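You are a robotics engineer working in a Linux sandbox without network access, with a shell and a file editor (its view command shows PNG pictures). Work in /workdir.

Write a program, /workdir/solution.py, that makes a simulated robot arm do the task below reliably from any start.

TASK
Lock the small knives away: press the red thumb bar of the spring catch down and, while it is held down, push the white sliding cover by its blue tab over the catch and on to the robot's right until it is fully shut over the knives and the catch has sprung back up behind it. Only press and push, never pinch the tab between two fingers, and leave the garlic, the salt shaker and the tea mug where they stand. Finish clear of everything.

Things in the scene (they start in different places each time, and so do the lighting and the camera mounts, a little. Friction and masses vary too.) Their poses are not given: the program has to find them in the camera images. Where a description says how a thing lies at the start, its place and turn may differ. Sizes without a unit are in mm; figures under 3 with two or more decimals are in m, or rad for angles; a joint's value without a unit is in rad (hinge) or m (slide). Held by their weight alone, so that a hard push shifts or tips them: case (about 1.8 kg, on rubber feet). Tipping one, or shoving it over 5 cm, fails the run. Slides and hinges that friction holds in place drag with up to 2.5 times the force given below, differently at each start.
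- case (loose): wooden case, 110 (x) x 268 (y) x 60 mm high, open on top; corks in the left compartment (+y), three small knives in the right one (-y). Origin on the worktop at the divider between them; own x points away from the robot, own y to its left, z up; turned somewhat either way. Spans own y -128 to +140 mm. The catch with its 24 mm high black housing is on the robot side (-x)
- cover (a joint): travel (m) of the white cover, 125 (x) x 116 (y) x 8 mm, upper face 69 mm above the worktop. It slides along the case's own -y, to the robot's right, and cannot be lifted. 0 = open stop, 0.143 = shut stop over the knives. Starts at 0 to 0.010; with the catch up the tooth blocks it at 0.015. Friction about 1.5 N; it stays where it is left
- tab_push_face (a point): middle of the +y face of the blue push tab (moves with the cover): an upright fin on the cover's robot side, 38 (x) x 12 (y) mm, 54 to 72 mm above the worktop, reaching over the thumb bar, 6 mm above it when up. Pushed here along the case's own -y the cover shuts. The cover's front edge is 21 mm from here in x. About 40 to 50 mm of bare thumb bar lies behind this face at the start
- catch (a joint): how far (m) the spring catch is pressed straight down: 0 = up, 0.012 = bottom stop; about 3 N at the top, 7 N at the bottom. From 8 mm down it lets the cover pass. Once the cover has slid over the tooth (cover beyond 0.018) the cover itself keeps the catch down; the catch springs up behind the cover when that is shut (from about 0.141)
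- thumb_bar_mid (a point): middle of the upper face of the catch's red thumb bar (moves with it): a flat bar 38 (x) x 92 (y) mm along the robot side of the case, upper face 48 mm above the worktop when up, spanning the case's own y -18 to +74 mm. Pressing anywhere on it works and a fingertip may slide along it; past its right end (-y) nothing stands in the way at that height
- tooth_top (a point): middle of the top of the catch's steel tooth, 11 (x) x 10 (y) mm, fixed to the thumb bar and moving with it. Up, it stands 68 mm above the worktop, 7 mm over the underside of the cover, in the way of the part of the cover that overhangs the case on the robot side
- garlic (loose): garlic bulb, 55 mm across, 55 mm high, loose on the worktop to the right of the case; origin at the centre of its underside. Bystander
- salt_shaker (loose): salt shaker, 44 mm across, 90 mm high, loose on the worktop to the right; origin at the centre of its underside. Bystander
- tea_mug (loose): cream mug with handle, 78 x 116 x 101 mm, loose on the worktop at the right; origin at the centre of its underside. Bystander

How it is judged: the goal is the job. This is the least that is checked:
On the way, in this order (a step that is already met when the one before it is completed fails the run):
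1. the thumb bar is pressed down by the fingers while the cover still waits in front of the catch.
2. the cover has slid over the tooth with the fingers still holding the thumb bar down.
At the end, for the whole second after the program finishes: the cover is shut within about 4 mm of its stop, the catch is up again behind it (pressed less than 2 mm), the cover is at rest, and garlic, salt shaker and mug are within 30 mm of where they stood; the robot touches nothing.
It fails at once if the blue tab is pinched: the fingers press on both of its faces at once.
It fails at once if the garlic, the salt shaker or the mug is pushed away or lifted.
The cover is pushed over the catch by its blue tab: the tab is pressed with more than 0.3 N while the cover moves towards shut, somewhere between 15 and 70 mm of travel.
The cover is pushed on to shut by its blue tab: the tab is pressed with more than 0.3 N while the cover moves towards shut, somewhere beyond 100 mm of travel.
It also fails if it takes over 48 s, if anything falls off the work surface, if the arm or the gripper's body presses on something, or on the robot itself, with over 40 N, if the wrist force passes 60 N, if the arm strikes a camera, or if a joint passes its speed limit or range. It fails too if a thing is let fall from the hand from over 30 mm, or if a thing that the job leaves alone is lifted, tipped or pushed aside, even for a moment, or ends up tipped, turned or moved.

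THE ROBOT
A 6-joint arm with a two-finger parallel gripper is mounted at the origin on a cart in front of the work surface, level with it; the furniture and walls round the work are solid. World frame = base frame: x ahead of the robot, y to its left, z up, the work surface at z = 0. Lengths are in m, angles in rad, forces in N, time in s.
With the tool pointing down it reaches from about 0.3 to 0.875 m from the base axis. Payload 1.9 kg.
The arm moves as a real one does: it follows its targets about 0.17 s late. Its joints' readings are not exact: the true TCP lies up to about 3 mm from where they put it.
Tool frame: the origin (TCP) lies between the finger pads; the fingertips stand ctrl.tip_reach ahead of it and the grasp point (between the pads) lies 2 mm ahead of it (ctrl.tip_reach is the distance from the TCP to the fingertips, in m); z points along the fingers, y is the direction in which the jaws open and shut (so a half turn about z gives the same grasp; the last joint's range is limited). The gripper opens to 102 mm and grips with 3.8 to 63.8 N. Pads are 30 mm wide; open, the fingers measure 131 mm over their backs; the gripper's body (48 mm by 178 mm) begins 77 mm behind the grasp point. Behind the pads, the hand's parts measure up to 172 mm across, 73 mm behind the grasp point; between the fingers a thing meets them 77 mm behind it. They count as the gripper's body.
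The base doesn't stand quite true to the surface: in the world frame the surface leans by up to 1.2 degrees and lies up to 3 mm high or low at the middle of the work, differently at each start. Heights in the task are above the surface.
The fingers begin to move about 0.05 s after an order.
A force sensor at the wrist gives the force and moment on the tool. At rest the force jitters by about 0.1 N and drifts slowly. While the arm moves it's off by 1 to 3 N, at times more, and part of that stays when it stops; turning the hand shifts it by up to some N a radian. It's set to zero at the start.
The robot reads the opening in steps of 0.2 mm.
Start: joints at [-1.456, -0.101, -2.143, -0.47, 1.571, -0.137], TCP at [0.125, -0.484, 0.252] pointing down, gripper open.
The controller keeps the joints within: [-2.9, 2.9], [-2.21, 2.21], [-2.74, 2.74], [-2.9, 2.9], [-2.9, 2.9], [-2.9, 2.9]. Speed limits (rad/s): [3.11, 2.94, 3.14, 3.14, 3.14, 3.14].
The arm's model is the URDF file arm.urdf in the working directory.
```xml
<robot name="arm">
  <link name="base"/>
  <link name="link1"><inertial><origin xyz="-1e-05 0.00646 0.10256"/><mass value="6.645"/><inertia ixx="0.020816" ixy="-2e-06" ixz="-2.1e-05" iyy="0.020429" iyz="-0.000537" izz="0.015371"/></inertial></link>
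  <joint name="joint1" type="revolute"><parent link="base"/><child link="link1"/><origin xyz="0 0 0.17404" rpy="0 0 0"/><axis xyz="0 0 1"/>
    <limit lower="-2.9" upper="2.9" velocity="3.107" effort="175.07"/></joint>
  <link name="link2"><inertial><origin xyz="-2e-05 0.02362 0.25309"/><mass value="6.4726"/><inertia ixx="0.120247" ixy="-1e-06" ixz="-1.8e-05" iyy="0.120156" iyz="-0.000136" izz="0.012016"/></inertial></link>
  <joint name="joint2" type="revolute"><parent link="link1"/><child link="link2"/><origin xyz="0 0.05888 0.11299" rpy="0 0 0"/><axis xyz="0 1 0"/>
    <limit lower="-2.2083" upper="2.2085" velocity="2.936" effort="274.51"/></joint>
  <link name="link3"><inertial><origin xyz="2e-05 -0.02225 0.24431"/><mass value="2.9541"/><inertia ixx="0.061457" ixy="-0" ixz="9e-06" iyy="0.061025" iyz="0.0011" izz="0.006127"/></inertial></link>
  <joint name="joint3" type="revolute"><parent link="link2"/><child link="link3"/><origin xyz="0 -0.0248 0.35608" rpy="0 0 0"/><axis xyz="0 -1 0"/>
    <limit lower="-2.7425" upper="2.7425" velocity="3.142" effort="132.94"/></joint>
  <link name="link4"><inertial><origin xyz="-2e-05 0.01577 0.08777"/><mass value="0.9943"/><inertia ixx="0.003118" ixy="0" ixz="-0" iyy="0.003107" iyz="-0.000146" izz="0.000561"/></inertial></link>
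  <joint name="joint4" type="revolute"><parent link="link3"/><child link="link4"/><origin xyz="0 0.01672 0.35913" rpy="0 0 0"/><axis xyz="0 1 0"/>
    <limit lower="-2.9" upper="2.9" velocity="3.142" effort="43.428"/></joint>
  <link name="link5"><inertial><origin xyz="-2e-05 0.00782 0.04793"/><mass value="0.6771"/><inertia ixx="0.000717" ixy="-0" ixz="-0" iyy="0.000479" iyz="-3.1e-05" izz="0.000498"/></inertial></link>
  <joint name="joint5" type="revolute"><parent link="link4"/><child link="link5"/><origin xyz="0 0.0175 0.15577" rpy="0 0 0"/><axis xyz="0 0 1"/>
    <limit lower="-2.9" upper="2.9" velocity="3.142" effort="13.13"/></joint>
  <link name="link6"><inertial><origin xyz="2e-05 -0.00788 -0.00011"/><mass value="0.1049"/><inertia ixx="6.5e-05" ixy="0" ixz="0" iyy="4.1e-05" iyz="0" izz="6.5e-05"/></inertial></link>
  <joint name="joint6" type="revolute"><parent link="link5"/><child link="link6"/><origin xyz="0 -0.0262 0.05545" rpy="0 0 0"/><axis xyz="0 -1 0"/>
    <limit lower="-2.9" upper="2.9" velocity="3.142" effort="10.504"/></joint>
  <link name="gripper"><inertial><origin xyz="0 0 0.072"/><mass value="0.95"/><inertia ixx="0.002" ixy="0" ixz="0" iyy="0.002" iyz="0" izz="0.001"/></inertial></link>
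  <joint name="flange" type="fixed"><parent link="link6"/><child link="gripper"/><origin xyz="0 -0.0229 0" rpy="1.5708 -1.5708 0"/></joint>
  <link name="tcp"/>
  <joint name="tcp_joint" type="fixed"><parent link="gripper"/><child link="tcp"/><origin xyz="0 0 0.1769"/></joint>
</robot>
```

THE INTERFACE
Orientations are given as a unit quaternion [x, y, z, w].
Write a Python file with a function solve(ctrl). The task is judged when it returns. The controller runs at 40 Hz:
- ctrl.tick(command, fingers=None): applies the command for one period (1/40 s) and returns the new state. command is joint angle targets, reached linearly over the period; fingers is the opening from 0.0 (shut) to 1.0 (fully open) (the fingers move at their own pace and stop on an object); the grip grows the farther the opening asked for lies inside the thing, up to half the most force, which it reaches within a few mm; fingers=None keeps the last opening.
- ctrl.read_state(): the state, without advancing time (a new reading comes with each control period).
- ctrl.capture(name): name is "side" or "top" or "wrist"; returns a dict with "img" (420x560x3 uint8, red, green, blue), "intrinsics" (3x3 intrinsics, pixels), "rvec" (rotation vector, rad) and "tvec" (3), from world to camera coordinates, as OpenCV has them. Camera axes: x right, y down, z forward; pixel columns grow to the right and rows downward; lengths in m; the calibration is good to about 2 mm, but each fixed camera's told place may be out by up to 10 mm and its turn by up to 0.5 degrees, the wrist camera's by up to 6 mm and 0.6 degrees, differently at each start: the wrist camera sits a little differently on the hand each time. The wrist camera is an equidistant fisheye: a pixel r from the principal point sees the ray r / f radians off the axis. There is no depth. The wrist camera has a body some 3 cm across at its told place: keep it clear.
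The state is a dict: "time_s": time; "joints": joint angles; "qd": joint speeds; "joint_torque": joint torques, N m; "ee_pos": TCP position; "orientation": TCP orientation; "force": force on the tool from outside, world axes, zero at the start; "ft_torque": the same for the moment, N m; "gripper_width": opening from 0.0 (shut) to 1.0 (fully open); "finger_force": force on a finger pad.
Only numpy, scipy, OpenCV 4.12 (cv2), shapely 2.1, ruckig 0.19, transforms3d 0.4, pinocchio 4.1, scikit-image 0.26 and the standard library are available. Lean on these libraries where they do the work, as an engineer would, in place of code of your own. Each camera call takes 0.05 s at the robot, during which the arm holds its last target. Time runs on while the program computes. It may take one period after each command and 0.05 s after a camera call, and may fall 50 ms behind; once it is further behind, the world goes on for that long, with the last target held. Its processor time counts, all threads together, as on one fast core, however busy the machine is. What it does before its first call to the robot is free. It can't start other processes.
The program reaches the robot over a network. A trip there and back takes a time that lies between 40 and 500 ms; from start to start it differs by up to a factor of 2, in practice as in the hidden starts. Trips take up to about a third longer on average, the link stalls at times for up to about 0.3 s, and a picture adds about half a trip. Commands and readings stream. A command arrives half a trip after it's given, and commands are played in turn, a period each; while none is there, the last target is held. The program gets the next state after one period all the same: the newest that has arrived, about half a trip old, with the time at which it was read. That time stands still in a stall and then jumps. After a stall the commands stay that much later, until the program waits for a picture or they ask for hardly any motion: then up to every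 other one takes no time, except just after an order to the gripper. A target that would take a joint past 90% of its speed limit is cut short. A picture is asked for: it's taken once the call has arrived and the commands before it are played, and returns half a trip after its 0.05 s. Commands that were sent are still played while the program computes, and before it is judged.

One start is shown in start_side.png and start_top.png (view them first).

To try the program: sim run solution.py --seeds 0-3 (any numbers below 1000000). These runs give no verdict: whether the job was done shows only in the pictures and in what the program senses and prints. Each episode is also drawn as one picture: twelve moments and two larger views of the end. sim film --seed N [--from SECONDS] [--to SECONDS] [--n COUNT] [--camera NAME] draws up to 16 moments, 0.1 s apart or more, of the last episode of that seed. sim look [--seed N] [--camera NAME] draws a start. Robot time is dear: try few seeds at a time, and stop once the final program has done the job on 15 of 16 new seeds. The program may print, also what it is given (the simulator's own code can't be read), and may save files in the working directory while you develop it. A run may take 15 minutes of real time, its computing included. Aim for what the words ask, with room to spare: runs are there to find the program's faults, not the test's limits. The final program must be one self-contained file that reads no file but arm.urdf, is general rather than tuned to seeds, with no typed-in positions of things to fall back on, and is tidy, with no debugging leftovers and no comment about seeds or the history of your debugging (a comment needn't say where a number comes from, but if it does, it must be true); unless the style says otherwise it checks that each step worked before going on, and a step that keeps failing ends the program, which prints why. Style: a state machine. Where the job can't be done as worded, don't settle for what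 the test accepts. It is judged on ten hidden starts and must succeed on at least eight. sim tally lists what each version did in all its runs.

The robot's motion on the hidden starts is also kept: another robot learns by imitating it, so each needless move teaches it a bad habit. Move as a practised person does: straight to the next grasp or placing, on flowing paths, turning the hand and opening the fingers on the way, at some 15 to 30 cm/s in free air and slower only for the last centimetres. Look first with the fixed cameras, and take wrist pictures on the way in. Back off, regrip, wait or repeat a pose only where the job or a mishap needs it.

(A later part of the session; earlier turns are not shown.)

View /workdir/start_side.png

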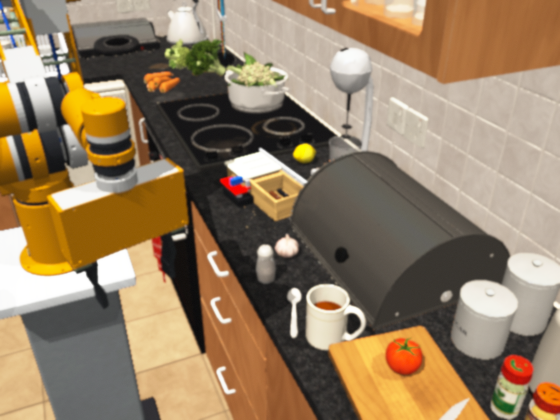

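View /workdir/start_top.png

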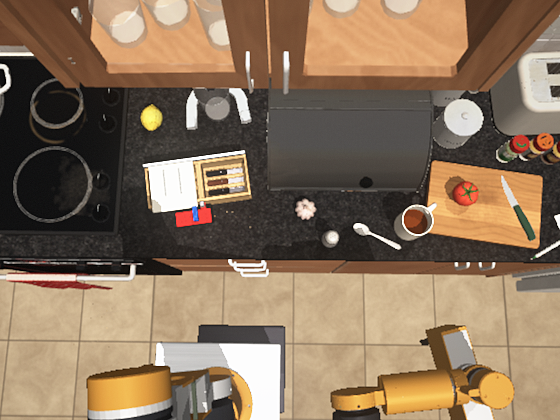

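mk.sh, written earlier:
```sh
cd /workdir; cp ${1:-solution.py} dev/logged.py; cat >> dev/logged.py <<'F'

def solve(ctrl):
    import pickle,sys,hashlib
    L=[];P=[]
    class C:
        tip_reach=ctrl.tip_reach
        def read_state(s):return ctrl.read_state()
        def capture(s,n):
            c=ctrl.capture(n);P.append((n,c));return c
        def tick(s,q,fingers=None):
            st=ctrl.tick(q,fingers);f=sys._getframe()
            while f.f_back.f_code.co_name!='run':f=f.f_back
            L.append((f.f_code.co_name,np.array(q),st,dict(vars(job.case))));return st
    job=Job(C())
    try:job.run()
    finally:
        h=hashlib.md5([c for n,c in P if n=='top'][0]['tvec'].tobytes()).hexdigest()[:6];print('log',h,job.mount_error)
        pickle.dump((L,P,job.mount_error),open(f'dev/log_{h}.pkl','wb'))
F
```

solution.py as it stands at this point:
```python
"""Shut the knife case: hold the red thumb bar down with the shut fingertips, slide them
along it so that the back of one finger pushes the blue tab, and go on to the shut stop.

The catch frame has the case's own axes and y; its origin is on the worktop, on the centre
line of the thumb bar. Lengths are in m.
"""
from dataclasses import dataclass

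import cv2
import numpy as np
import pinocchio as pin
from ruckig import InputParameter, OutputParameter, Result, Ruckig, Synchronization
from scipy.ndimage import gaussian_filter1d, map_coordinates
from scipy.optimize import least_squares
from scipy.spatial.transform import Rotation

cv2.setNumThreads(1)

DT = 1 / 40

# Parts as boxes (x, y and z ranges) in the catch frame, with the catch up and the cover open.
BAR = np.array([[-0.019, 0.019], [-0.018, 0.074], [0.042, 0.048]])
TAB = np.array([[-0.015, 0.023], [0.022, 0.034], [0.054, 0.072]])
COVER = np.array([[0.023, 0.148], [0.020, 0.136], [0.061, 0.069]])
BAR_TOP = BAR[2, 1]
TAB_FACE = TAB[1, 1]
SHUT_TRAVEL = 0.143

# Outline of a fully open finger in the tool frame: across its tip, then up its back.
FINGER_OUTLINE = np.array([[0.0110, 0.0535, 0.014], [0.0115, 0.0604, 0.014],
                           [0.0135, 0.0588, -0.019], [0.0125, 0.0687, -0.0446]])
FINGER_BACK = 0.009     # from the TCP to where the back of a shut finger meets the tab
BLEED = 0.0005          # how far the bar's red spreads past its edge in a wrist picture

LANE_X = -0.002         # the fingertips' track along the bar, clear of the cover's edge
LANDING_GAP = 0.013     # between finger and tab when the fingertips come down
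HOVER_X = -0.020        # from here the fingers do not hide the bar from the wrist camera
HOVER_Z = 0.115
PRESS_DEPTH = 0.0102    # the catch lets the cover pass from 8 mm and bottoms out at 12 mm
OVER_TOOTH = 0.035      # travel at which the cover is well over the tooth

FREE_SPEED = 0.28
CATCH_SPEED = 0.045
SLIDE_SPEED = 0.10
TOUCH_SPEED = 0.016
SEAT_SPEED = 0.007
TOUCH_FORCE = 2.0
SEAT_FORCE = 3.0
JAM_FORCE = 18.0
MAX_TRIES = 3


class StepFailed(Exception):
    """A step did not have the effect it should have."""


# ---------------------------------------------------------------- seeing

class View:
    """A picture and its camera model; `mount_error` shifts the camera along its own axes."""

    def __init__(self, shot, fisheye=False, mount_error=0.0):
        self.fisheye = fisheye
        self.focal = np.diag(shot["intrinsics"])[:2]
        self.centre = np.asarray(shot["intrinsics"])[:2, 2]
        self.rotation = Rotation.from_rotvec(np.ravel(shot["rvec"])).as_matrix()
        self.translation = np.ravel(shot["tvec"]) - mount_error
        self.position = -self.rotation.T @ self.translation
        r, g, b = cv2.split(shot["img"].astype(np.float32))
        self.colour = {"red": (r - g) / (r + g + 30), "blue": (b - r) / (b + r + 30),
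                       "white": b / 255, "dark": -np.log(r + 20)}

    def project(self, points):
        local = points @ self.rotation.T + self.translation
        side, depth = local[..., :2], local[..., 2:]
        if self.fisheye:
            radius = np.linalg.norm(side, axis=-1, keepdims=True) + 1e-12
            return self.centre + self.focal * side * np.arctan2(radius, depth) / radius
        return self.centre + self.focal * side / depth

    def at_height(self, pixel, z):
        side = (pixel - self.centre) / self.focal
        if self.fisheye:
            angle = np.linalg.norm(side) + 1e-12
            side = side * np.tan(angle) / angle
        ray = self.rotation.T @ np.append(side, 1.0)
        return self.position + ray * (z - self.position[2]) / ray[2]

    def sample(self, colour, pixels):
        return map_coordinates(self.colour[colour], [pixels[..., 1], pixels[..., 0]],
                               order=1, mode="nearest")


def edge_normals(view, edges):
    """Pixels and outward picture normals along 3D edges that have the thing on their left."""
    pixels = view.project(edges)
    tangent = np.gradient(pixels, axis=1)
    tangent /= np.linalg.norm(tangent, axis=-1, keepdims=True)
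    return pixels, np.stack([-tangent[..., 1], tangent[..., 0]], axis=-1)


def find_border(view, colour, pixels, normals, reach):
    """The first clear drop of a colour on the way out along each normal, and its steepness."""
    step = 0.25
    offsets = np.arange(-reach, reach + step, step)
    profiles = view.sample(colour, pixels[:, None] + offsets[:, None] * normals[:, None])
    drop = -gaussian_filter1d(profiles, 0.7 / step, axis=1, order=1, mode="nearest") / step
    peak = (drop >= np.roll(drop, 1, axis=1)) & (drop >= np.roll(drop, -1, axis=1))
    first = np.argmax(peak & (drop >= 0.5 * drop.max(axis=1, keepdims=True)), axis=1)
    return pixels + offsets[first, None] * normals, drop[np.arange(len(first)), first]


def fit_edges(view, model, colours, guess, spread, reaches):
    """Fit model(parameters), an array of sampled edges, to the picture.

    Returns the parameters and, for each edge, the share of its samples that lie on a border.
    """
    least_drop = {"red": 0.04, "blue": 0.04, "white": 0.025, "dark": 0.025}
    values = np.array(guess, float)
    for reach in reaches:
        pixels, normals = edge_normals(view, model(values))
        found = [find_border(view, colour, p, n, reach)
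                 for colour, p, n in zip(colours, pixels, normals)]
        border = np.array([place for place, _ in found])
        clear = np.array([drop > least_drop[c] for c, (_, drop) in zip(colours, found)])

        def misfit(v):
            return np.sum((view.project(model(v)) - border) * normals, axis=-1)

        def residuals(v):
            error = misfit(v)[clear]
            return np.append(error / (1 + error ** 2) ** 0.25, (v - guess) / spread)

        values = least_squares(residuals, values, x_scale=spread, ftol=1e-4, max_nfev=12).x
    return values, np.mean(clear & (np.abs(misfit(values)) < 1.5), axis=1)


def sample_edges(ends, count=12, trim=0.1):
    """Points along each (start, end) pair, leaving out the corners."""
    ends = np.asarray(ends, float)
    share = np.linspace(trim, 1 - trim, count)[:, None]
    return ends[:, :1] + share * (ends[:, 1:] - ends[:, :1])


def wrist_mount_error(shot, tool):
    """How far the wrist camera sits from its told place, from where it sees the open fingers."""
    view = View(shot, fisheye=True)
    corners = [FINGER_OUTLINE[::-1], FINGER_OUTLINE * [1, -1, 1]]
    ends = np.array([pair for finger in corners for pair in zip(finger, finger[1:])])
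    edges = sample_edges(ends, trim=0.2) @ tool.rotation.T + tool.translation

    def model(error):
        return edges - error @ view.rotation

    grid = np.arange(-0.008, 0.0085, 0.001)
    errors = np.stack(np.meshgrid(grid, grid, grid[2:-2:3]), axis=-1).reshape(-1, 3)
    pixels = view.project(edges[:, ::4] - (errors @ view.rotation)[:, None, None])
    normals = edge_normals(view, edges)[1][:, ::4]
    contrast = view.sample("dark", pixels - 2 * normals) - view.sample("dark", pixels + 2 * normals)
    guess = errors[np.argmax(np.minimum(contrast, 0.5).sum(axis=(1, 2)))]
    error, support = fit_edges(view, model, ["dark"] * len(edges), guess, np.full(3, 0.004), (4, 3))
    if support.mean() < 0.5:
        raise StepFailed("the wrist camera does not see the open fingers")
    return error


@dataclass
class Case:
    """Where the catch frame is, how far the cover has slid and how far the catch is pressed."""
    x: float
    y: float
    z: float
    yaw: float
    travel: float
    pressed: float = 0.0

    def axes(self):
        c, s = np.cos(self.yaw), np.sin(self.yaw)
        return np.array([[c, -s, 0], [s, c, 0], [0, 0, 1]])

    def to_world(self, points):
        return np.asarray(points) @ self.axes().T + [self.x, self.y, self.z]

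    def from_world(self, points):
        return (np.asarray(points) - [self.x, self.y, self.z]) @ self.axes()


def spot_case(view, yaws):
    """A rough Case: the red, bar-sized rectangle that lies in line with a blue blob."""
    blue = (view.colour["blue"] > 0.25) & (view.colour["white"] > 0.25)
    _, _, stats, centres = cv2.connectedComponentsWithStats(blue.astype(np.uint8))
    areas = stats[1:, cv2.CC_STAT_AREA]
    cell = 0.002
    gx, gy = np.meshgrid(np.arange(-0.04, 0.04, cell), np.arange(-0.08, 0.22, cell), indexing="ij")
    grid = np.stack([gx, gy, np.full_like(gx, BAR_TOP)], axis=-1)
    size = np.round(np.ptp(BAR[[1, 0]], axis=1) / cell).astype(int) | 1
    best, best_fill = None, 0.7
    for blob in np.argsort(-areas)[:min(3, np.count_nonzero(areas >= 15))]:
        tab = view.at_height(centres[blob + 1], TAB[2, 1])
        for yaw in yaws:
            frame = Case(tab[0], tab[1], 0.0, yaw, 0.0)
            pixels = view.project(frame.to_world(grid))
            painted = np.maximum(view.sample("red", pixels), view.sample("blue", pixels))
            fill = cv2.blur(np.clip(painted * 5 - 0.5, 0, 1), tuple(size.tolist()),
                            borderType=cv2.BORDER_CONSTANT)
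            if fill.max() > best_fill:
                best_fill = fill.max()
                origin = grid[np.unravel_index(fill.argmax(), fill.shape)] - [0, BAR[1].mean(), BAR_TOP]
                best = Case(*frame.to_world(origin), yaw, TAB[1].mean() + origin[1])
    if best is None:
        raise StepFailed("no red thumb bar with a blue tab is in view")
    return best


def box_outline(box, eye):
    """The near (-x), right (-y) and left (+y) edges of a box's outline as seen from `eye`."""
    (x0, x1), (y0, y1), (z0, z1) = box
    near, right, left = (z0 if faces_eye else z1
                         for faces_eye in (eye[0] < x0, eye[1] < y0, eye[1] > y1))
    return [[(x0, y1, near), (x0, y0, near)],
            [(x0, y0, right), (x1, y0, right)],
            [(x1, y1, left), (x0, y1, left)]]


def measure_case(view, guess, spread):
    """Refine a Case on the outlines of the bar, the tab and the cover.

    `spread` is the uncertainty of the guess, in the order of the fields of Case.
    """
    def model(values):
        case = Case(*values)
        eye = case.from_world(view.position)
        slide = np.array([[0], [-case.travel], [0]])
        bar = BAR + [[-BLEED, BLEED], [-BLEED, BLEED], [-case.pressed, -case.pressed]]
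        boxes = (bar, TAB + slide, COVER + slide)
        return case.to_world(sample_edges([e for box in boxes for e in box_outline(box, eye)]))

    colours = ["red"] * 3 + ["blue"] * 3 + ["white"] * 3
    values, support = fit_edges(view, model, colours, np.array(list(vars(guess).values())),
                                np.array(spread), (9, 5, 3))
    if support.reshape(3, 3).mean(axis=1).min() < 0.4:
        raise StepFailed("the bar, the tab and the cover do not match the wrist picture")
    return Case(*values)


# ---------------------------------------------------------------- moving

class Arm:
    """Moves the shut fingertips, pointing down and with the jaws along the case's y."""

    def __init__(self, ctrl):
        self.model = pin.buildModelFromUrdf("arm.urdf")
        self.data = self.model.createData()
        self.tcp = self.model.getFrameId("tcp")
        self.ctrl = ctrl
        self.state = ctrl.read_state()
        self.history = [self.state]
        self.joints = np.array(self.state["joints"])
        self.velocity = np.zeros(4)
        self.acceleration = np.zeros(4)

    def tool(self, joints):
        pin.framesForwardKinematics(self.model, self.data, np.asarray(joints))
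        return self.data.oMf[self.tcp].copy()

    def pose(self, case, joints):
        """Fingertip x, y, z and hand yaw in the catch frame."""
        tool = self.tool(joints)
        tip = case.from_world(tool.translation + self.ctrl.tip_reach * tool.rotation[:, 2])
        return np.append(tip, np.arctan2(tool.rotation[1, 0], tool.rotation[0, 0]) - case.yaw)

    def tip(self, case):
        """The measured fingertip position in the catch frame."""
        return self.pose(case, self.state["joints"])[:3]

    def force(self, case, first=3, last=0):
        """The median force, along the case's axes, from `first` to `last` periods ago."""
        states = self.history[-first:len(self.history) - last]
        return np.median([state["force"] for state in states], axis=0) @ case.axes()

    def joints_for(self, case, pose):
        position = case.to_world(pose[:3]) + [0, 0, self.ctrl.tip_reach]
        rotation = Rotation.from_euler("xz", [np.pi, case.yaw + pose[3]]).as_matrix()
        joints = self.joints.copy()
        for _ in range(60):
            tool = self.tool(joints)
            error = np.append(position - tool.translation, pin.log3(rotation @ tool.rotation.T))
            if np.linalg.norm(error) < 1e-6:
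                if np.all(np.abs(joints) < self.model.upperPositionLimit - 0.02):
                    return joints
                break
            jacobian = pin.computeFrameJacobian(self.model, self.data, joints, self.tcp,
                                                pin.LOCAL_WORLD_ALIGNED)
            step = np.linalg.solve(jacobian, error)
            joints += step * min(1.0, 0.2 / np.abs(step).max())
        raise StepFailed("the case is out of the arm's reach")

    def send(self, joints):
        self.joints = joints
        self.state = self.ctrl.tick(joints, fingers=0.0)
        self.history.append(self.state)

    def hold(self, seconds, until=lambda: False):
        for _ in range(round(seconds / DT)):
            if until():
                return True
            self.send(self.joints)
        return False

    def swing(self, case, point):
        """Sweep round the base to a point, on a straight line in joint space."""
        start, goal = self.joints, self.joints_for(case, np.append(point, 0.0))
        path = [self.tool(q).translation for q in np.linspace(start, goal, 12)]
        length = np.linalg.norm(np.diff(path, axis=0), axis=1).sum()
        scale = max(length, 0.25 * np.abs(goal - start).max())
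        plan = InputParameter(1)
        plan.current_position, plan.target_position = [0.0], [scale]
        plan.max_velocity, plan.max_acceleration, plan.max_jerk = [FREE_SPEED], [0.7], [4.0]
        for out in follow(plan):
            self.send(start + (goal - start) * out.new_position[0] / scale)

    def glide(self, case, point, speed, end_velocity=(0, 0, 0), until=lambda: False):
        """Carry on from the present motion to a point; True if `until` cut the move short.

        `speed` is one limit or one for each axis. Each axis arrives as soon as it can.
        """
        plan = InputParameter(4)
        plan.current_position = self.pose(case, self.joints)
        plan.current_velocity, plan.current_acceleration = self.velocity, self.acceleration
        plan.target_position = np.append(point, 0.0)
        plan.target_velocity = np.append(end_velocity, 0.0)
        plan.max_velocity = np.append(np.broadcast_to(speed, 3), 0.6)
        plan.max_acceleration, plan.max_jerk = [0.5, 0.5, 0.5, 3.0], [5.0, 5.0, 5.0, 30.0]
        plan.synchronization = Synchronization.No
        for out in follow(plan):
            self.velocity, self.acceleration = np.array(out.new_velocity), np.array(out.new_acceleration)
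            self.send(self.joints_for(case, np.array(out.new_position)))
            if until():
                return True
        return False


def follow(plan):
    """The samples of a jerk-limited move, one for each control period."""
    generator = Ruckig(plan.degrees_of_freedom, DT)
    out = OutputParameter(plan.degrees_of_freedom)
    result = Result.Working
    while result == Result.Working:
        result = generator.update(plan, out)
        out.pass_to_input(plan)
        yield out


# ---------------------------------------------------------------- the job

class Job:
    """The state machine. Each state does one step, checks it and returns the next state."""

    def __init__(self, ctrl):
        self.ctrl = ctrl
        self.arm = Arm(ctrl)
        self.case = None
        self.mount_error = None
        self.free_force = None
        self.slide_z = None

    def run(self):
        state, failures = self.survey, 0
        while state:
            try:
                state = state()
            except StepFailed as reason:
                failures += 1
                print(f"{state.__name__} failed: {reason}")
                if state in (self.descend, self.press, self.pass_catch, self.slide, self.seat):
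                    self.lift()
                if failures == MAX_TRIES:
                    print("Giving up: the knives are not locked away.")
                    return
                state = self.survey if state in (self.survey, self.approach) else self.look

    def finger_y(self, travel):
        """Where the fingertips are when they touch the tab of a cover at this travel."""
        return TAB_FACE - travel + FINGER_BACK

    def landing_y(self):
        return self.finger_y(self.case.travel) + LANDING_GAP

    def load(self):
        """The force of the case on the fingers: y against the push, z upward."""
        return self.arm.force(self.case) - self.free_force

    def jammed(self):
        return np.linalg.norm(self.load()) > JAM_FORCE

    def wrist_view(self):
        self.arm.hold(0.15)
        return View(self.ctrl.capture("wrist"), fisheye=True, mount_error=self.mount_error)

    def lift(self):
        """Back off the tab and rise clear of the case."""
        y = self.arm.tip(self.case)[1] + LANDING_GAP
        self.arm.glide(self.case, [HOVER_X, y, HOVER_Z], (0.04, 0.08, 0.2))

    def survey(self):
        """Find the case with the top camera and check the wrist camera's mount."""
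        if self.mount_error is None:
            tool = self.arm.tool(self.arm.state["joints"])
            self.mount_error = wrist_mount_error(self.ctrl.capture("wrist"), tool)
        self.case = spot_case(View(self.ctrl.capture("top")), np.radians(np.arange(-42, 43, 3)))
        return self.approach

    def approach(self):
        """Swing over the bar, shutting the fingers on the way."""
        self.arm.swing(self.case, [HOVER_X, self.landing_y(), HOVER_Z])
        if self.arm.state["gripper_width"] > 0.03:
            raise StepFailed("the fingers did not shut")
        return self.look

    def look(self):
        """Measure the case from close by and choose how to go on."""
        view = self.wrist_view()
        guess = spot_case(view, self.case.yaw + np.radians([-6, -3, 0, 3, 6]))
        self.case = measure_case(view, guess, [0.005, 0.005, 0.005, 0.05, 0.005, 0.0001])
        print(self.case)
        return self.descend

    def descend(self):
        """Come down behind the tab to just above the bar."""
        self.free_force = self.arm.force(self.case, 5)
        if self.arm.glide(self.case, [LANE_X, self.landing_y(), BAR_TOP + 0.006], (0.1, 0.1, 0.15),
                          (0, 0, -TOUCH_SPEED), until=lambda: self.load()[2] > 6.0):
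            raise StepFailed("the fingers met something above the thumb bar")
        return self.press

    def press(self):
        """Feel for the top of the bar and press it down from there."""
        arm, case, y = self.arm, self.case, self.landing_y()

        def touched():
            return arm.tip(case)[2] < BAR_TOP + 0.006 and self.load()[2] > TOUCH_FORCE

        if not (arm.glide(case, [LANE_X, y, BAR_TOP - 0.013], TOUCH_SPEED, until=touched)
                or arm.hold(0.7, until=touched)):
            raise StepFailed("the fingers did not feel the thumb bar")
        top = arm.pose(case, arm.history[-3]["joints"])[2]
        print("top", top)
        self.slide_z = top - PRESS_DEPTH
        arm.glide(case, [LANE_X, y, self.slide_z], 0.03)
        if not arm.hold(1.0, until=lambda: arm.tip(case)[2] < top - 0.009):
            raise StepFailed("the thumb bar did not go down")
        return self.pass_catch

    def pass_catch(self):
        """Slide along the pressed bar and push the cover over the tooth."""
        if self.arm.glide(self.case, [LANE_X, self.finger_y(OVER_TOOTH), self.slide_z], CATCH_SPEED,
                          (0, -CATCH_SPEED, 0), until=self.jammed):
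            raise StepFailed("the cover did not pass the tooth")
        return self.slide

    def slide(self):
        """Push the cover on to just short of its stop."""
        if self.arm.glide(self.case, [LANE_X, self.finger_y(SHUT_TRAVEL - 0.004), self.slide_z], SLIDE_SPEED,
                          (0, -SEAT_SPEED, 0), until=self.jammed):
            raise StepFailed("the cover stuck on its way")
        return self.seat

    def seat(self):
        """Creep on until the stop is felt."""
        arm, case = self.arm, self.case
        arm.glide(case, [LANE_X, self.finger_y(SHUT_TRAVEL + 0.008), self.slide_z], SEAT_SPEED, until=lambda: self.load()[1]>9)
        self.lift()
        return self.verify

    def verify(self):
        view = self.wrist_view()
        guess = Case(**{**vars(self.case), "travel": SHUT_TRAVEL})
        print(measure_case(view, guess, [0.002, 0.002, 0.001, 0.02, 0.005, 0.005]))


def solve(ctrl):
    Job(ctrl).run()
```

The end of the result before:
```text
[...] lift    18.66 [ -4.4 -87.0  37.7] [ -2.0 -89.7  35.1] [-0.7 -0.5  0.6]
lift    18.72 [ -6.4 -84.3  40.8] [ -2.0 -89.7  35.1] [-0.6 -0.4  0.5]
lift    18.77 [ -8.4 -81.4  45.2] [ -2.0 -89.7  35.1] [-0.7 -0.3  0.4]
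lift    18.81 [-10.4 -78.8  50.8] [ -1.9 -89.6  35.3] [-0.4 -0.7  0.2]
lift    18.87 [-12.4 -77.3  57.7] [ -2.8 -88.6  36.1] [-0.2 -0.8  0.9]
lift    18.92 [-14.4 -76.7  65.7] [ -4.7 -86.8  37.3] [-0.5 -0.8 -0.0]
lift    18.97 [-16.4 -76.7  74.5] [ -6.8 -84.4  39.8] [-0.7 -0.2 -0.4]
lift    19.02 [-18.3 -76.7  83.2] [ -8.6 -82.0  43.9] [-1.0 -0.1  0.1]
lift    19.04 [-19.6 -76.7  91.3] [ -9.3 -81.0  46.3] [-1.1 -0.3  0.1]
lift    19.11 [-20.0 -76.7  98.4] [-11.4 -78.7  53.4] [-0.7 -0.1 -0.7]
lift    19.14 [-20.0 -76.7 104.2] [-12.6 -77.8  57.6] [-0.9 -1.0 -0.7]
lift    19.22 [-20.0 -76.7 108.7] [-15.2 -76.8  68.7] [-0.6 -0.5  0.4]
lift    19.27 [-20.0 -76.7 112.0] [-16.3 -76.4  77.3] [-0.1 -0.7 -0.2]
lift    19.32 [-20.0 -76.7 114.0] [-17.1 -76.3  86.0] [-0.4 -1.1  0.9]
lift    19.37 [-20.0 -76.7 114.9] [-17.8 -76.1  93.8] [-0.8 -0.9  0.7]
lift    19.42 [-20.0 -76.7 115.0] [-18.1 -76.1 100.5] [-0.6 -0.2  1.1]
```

```bash
cd /workdir; cat > dev/ov.py <<'E'
import sys;sys.path.insert(0,'.')
import solution as S,pickle,numpy as np,cv2
L,P,m=pickle.load(open(f'dev/log_{sys.argv[1]}.pkl','rb'))
W=[c for n,c in P if n=='wrist'][1:3];I=[]
c=S.Case(**[l for l in L if l[0]=='descend'][0][3])
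for w in W:
    v=S.View(w,True,m);g=S.spot_case(v,c.yaw+np.radians([-3,0,3]));k=S.measure_case(v,g,[.005,.005,.005,.05,.005,.005]);print(k)
    im=cv2.resize(w['img'][...,::-1],None,fx=4,fy=4,interpolation=cv2.INTER_CUBIC);sl=np.array([[0],[-k.travel],[0]])
    e=k.to_world(S.sample_edges([e for b in(S.BAR-[[0],[0],[k.pressed]],S.TAB+sl,S.COVER+sl) for e in S.box_outline(b,k.from_world(v.position))]))
    for p in v.project(e).reshape(-1,2):cv2.circle(im,(int(p[0]*4+2),int(p[1]*4+2)),1,(0,255,0),-1)
    I.append(im[400:1050,100:1800])
cv2.imwrite('/tmp/z.png',np.vstack(I))
E
python dev/ov.py 7d859d
```

View /tmp/z.png

```text
Case(x=np.float64(0.4197738137527076), y=np.float64(0.0899306045650688), z=np.float64(-0.0006281445709194386), yaw=np.float64(0.17343173531570277), travel=np.float64(0.00366598790947759), pressed=np.float64(-0.0011785995880209982))
Case(x=np.float64(0.4186109367258363), y=np.float64(0.08213045456333448), z=np.float64(-0.0004322022507802048), yaw=np.float64(0.19007612559747417), travel=np.float64(0.14504599787364633), pressed=np.float64(-0.0007961098205044082))
```

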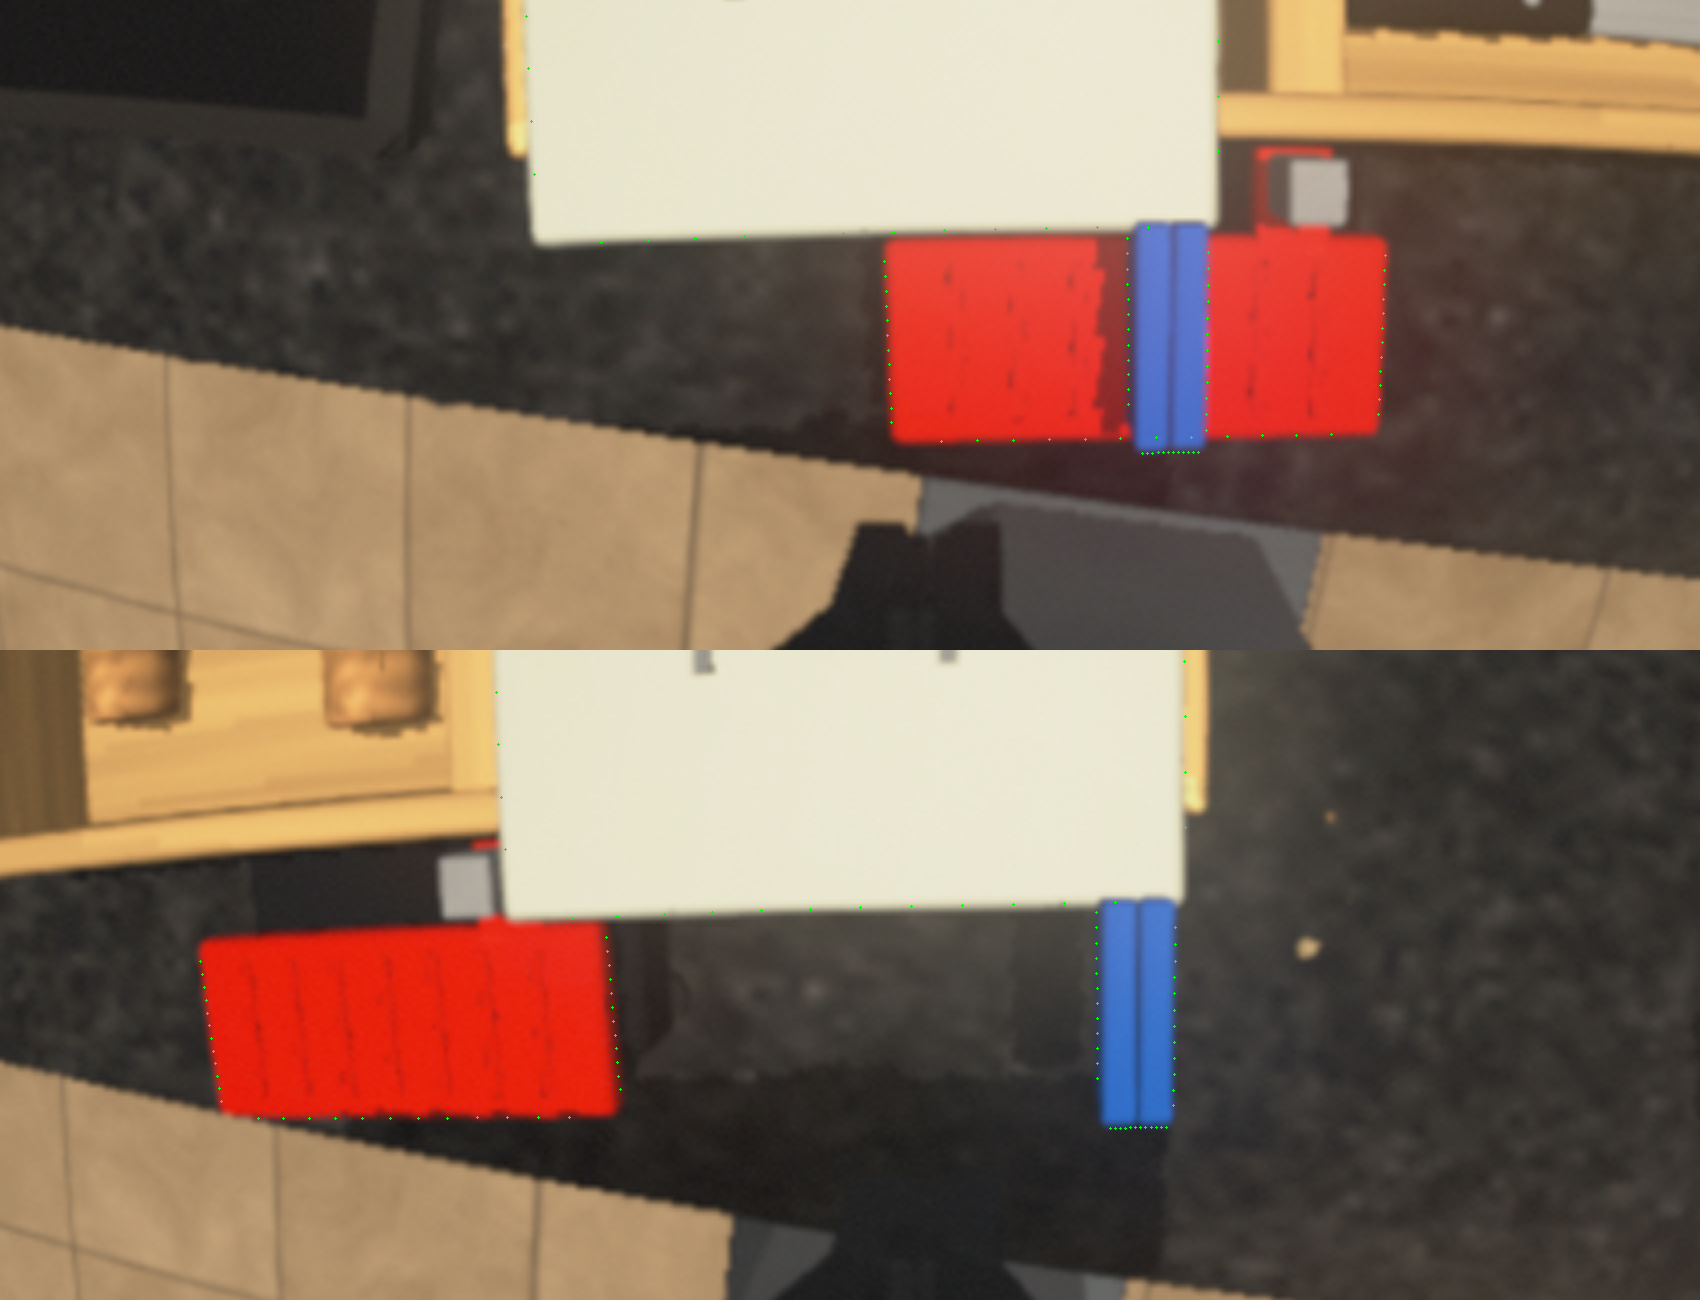

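```bash
cd /workdir; python - <<'E'
s=open('solution.py').read()
def rep(a,b):
    global s
    assert a in s,a
    s=s.replace(a,b)
rep('BAR_TOP = BAR','TOOTH = np.array([[0.024, 0.035], [-0.005, 0.005], [0.048, 0.068]])\nBAR_TOP = BAR')
rep('''

# ---------------------------------------------------------------- moving''','''

def tooth_showing(view, case):
    """How far the far edge of the tooth shows behind the cover's trailing edge."""
    (x0, x1), z = TOOTH[0], TOOTH[2, 1]

    def model(ys):
        return case.to_world(sample_edges([[(x1, y, z), (x0, y, z)] for y in ys], trim=0.25))

    guess = np.array([TOOTH[1, 1], COVER[1, 1] - case.travel])
    ys, support = fit_edges(view, model, ["white"] * 2, guess, np.full(2, 0.005), (7, 3))
    return ys[0] - ys[1] if support.min() > 0.5 else 0.0


# ---------------------------------------------------------------- moving''')
rep('''        self.history.append(self.state)
''','''        if self.state["time_s"] > self.history[-1]["time_s"]:
            self.history.append(self.state)
''')
rep('''    def joints_for(''','''    def force_step(self, case):
        """How much the force has just risen over its level a moment before."""
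        return self.force(case) - self.force(case, 13, 4)

    def joints_for(''')
i=s.index('    def descend(self)');j=s.index('def solve(ctrl)')
s=s[:i]+'''    def descend(self):
        """Come down behind the tab to just above the bar."""
        self.free_force = self.ctrl.read_state()["force"] @ self.case.axes()
        if self.arm.glide(self.case, [LANE_X, self.landing_y(), BAR_TOP + 0.008], (0.1, 0.1, 0.15),
                          (0, 0, -TOUCH_SPEED), until=lambda: self.load()[2] > 6.0):
            raise StepFailed("the fingers met something above the thumb bar")
        return self.press

    def press(self):
        """Feel for the top of the bar and press it down from there."""
        arm, case, y = self.arm, self.case, self.landing_y()

        def touched():
            return arm.tip(case)[2] < BAR_TOP + 0.007 and arm.force_step(case)[2] > TOUCH_FORCE

        if not (arm.glide(case, [LANE_X, y, BAR_TOP - 0.012], TOUCH_SPEED, until=touched)
                or arm.hold(0.7, until=touched)):
            raise StepFailed("the fingers did not feel the thumb bar")
        top = np.mean([arm.pose(case, state["joints"])[2] for state in arm.history[-3:-1]])
        print("top", top)
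        self.slide_z = top - PRESS_DEPTH
        arm.glide(case, [LANE_X, y, self.slide_z], 0.03)
        if not arm.hold(1.0, until=lambda: arm.tip(case)[2] < top - 0.0085):
            raise StepFailed("the thumb bar did not go down")
        return self.pass_catch

    def pass_catch(self):
        """Slide along the pressed bar and push the cover over the tooth."""
        if self.arm.glide(self.case, [LANE_X, self.finger_y(OVER_TOOTH), self.slide_z], CATCH_SPEED,
                          (0, -CATCH_SPEED, 0), until=self.jammed):
            raise StepFailed("the cover did not pass the tooth")
        return self.slide

    def slide(self):
        """Push the cover on to just short of its stop."""
        self.slide_z += 0.002
        if self.arm.glide(self.case, [LANE_X, self.finger_y(SHUT_TRAVEL - 0.004), self.slide_z], (0.1, SLIDE_SPEED, 0.004),
                          (0, -SEAT_SPEED, 0), until=self.jammed):
            raise StepFailed("the cover stuck on its way")
        return self.seat

    def seat(self):
        """Creep on until the stop is felt."""
        arm, case = self.arm, self.case

        def stopped():
            return (arm.tip(case)[1] < self.finger_y(SHUT_TRAVEL - 0.002)
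                    and arm.force_step(case)[1] > SEAT_FORCE)

        print(arm.glide(case, [LANE_X, self.finger_y(SHUT_TRAVEL + 0.006), self.slide_z], SEAT_SPEED, until=stopped), arm.tip(case))
        self.lift()
        return self.verify

    def verify(self):
        view = self.wrist_view()
        guess = spot_case(view, self.case.yaw + np.radians([-6, -3, 0, 3, 6]))
        c = measure_case(view, guess, [0.005, 0.005, 0.005, 0.05, 0.005, 0.005])
        print("start", np.round(list(vars(self.case).values()),4), "end",np.round(list(vars(c).values()),4), "shift",self.case.from_world([c.x,c.y,c.z]).round(4), tooth_showing(view, c))


'''+s[j:]
rep("        print(self.case)\n","")
rep("SEAT_SPEED = 0.007","SEAT_SPEED = 0.006");rep("TOUCH_FORCE = 2.0","TOUCH_FORCE = 1.7");rep("SEAT_FORCE = 3.0","SEAT_FORCE = 1.3");rep("0.0102","0.0100")
open('solution.py','w').write(s)
E
cat > dev/plot.py <<'E'
import sys;sys.path.insert(0,'.')
import solution as S,pickle,numpy as np,cv2
I=[]
for h in sys.argv[1:]:
    L,P,m=pickle.load(open(f'dev/log_{h}.pkl','rb'))
    class C:
        tip_reach=.014
        def read_state(s):return L[0][2]
    a=S.Arm(C());L=L[[l[0] for l in L].index('descend'):];f0=L[0][2]['force'];t0=L[0][2]['time_s']
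    im=np.full((300,820,3),255,'u1');Y=lambda f:250-f*18
    for f in range(-2,14,2):cv2.line(im,(0,Y(f)),(820,Y(f)),(210,210,210) if f else (0,0,0));cv2.putText(im,str(f),(0,Y(f)),0,.4,(0,0,0))
    T=np.array([(l[2]['time_s']-t0)*110 for l in L]);F=np.array([(l[2]['force']-f0)@S.Case(**l[3]).axes() for l in L]);p=np.array([a.pose(S.Case(**l[3]),l[2]['joints'])[:3] for l in L])
    for k,c in enumerate([(0,170,0),(0,0,255),(255,0,0)]):cv2.polylines(im,[np.c_[T,Y(F[:,k])].astype('i4')],0,c)
    cv2.polylines(im,[np.c_[T,Y((p[:,2]-.036)*500)].astype('i4')],0,(150,150,150))
    tr=.043-p[:,1]
    for x in(L[0][3]['travel'],.015,.03,.07,.141,.143):
        if (tr>x).any():i=np.argmax(tr>x);cv2.line(im,(int(T[i]),0),(int(T[i]),300),(200,150,200))
    cv2.putText(im,h,(30,15),0,.5,(0,0,0));I.append(im)
if len(I)%2:I.append(I[0]*0)
cv2.imwrite('/tmp/z.png',np.vstack([np.hstack(I[i:i+2]) for i in range(0,len(I),2)]))
E
sh dev/mk.sh; sim run dev/logged.py --seeds 2-7 | tee /tmp/o; python dev/plot.py $(grep -o 'log [0-9a-f]*' /tmp/o | cut -c5-)
```

View /tmp/z.png

```text
seed 2: ran (11.81 s)
  peaks (forces smoothed over 0.04 s; joint_speed as a share of its limit): {'wrist_N': 9.44, 'joint_speed': 0.3}
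  printed:
    top 0.049455883840912485
    True [-0.00221923 -0.099587    0.04129747]
    start [ 0.4197  0.0601  0.0027 -0.2222  0.0068  0.    ] end [ 0.4196  0.0591  0.0014 -0.2213  0.1447 -0.001 ] shift [ 0.0001 -0.001  -0.0013] 0.012187160437105571
    log 3bec25 [-0.0007817  -0.0026881  -0.00109973]
seed 3: ran (11.63 s)
  peaks (forces smoothed over 0.04 s; joint_speed as a share of its limit): {'wrist_N': 10.83, 'joint_speed': 0.26}
  printed:
    top 0.048311566282243854
    True [-0.00166421 -0.09960194  0.04053198]
    start [ 0.4289  0.0578 -0.0015  0.2468  0.0033  0.    ] end [ 4.288e-01  5.700e-02 -9.000e-04  2.434e-01  1.441e-01  4.000e-04] shift [-0.0003 -0.0007  0.0006] 0.012156673162419716
    log 70d469 [-0.00042209  0.0009172   0.00276905]
seed 4: ran (11.79 s)
  peaks (forces smoothed over 0.04 s; joint_speed as a share of its limit): {'wrist_N': 10.63, 'joint_speed': 0.24}
  printed:
    top 0.049527312143466555
    True [-0.0020713  -0.09948543  0.04147302]
    start [ 0.4764  0.0912  0.0018 -0.1059  0.0063 -0.    ] end [ 0.4752  0.0922  0.0025 -0.0995  0.146   0.0015] shift [-0.0012  0.0008  0.0007] 0.012248897017539184
    log b6233a [-0.0006203   0.00360699 -0.00429808]
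seed 5: ran (12.37 s)
  peaks (forces smoothed over 0.04 s; joint_speed as a share of its limit): {'wrist_N': 10.08, 'joint_speed': 0.25}
  printed:
    top 0.04801383560596953
    True [-0.00250184 -0.09993463  0.03952529]
    start [ 0.4594  0.1099  0.0061 -0.0635  0.0012  0.    ] end [ 0.4591  0.1083  0.004  -0.0613  0.145  -0.0007] shift [-0.0001 -0.0016 -0.0021] 0.012338921771688268
    log 0b0424 [-0.00130302  0.00603183 -0.00122662]
seed 6: ran (12.15 s)
  peaks (forces smoothed over 0.04 s; joint_speed as a share of its limit): {'wrist_N': 10.01, 'joint_speed': 0.24}
  printed:
    top 0.04916086511325881
    True [-0.00175792 -0.09989127  0.04130967]
    start [ 0.4501  0.0653  0.0042  0.1875  0.0049 -0.    ] end [ 4.491e-01  6.540e-02  3.400e-03  1.917e-01  1.454e-01 -4.000e-04] shift [-0.0009  0.0002 -0.0008] 0.012282558787951703
    log e73b03 [-2.11685529e-03 -4.64819948e-05  4.09082029e-03]
seed 7: ran (11.92 s)
  peaks (forces smoothed over 0.04 s; joint_speed as a share of its limit): {'wrist_N': 9.96, 'joint_speed': 0.25}
  printed:
    top 0.04886009831402563
    True [-0.00188655 -0.10127549  0.04092622]
    start [0.4479 0.0582 0.0057 0.0397 0.0106 0.    ] end [ 0.4468  0.0559  0.0044  0.0432  0.1441 -0.0008] shift [-0.0011 -0.0023 -0.0013] 0.01215857694510377
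    log e494fc [0.00110115 0.00039054 0.00212124]
seed 2 drawn, picture: /workdir/pics/film_20_2.png
seed 3 drawn, picture: /workdir/pics/film_20_3.png
seed 4 drawn, picture: /workdir/pics/film_20_4.png
seed 5 drawn, picture: /workdir/pics/film_20_5.png
seed 6 drawn, picture: /workdir/pics/film_20_6.png
seed 7 drawn, picture: /workdir/pics/film_20_7.png
6 run
```

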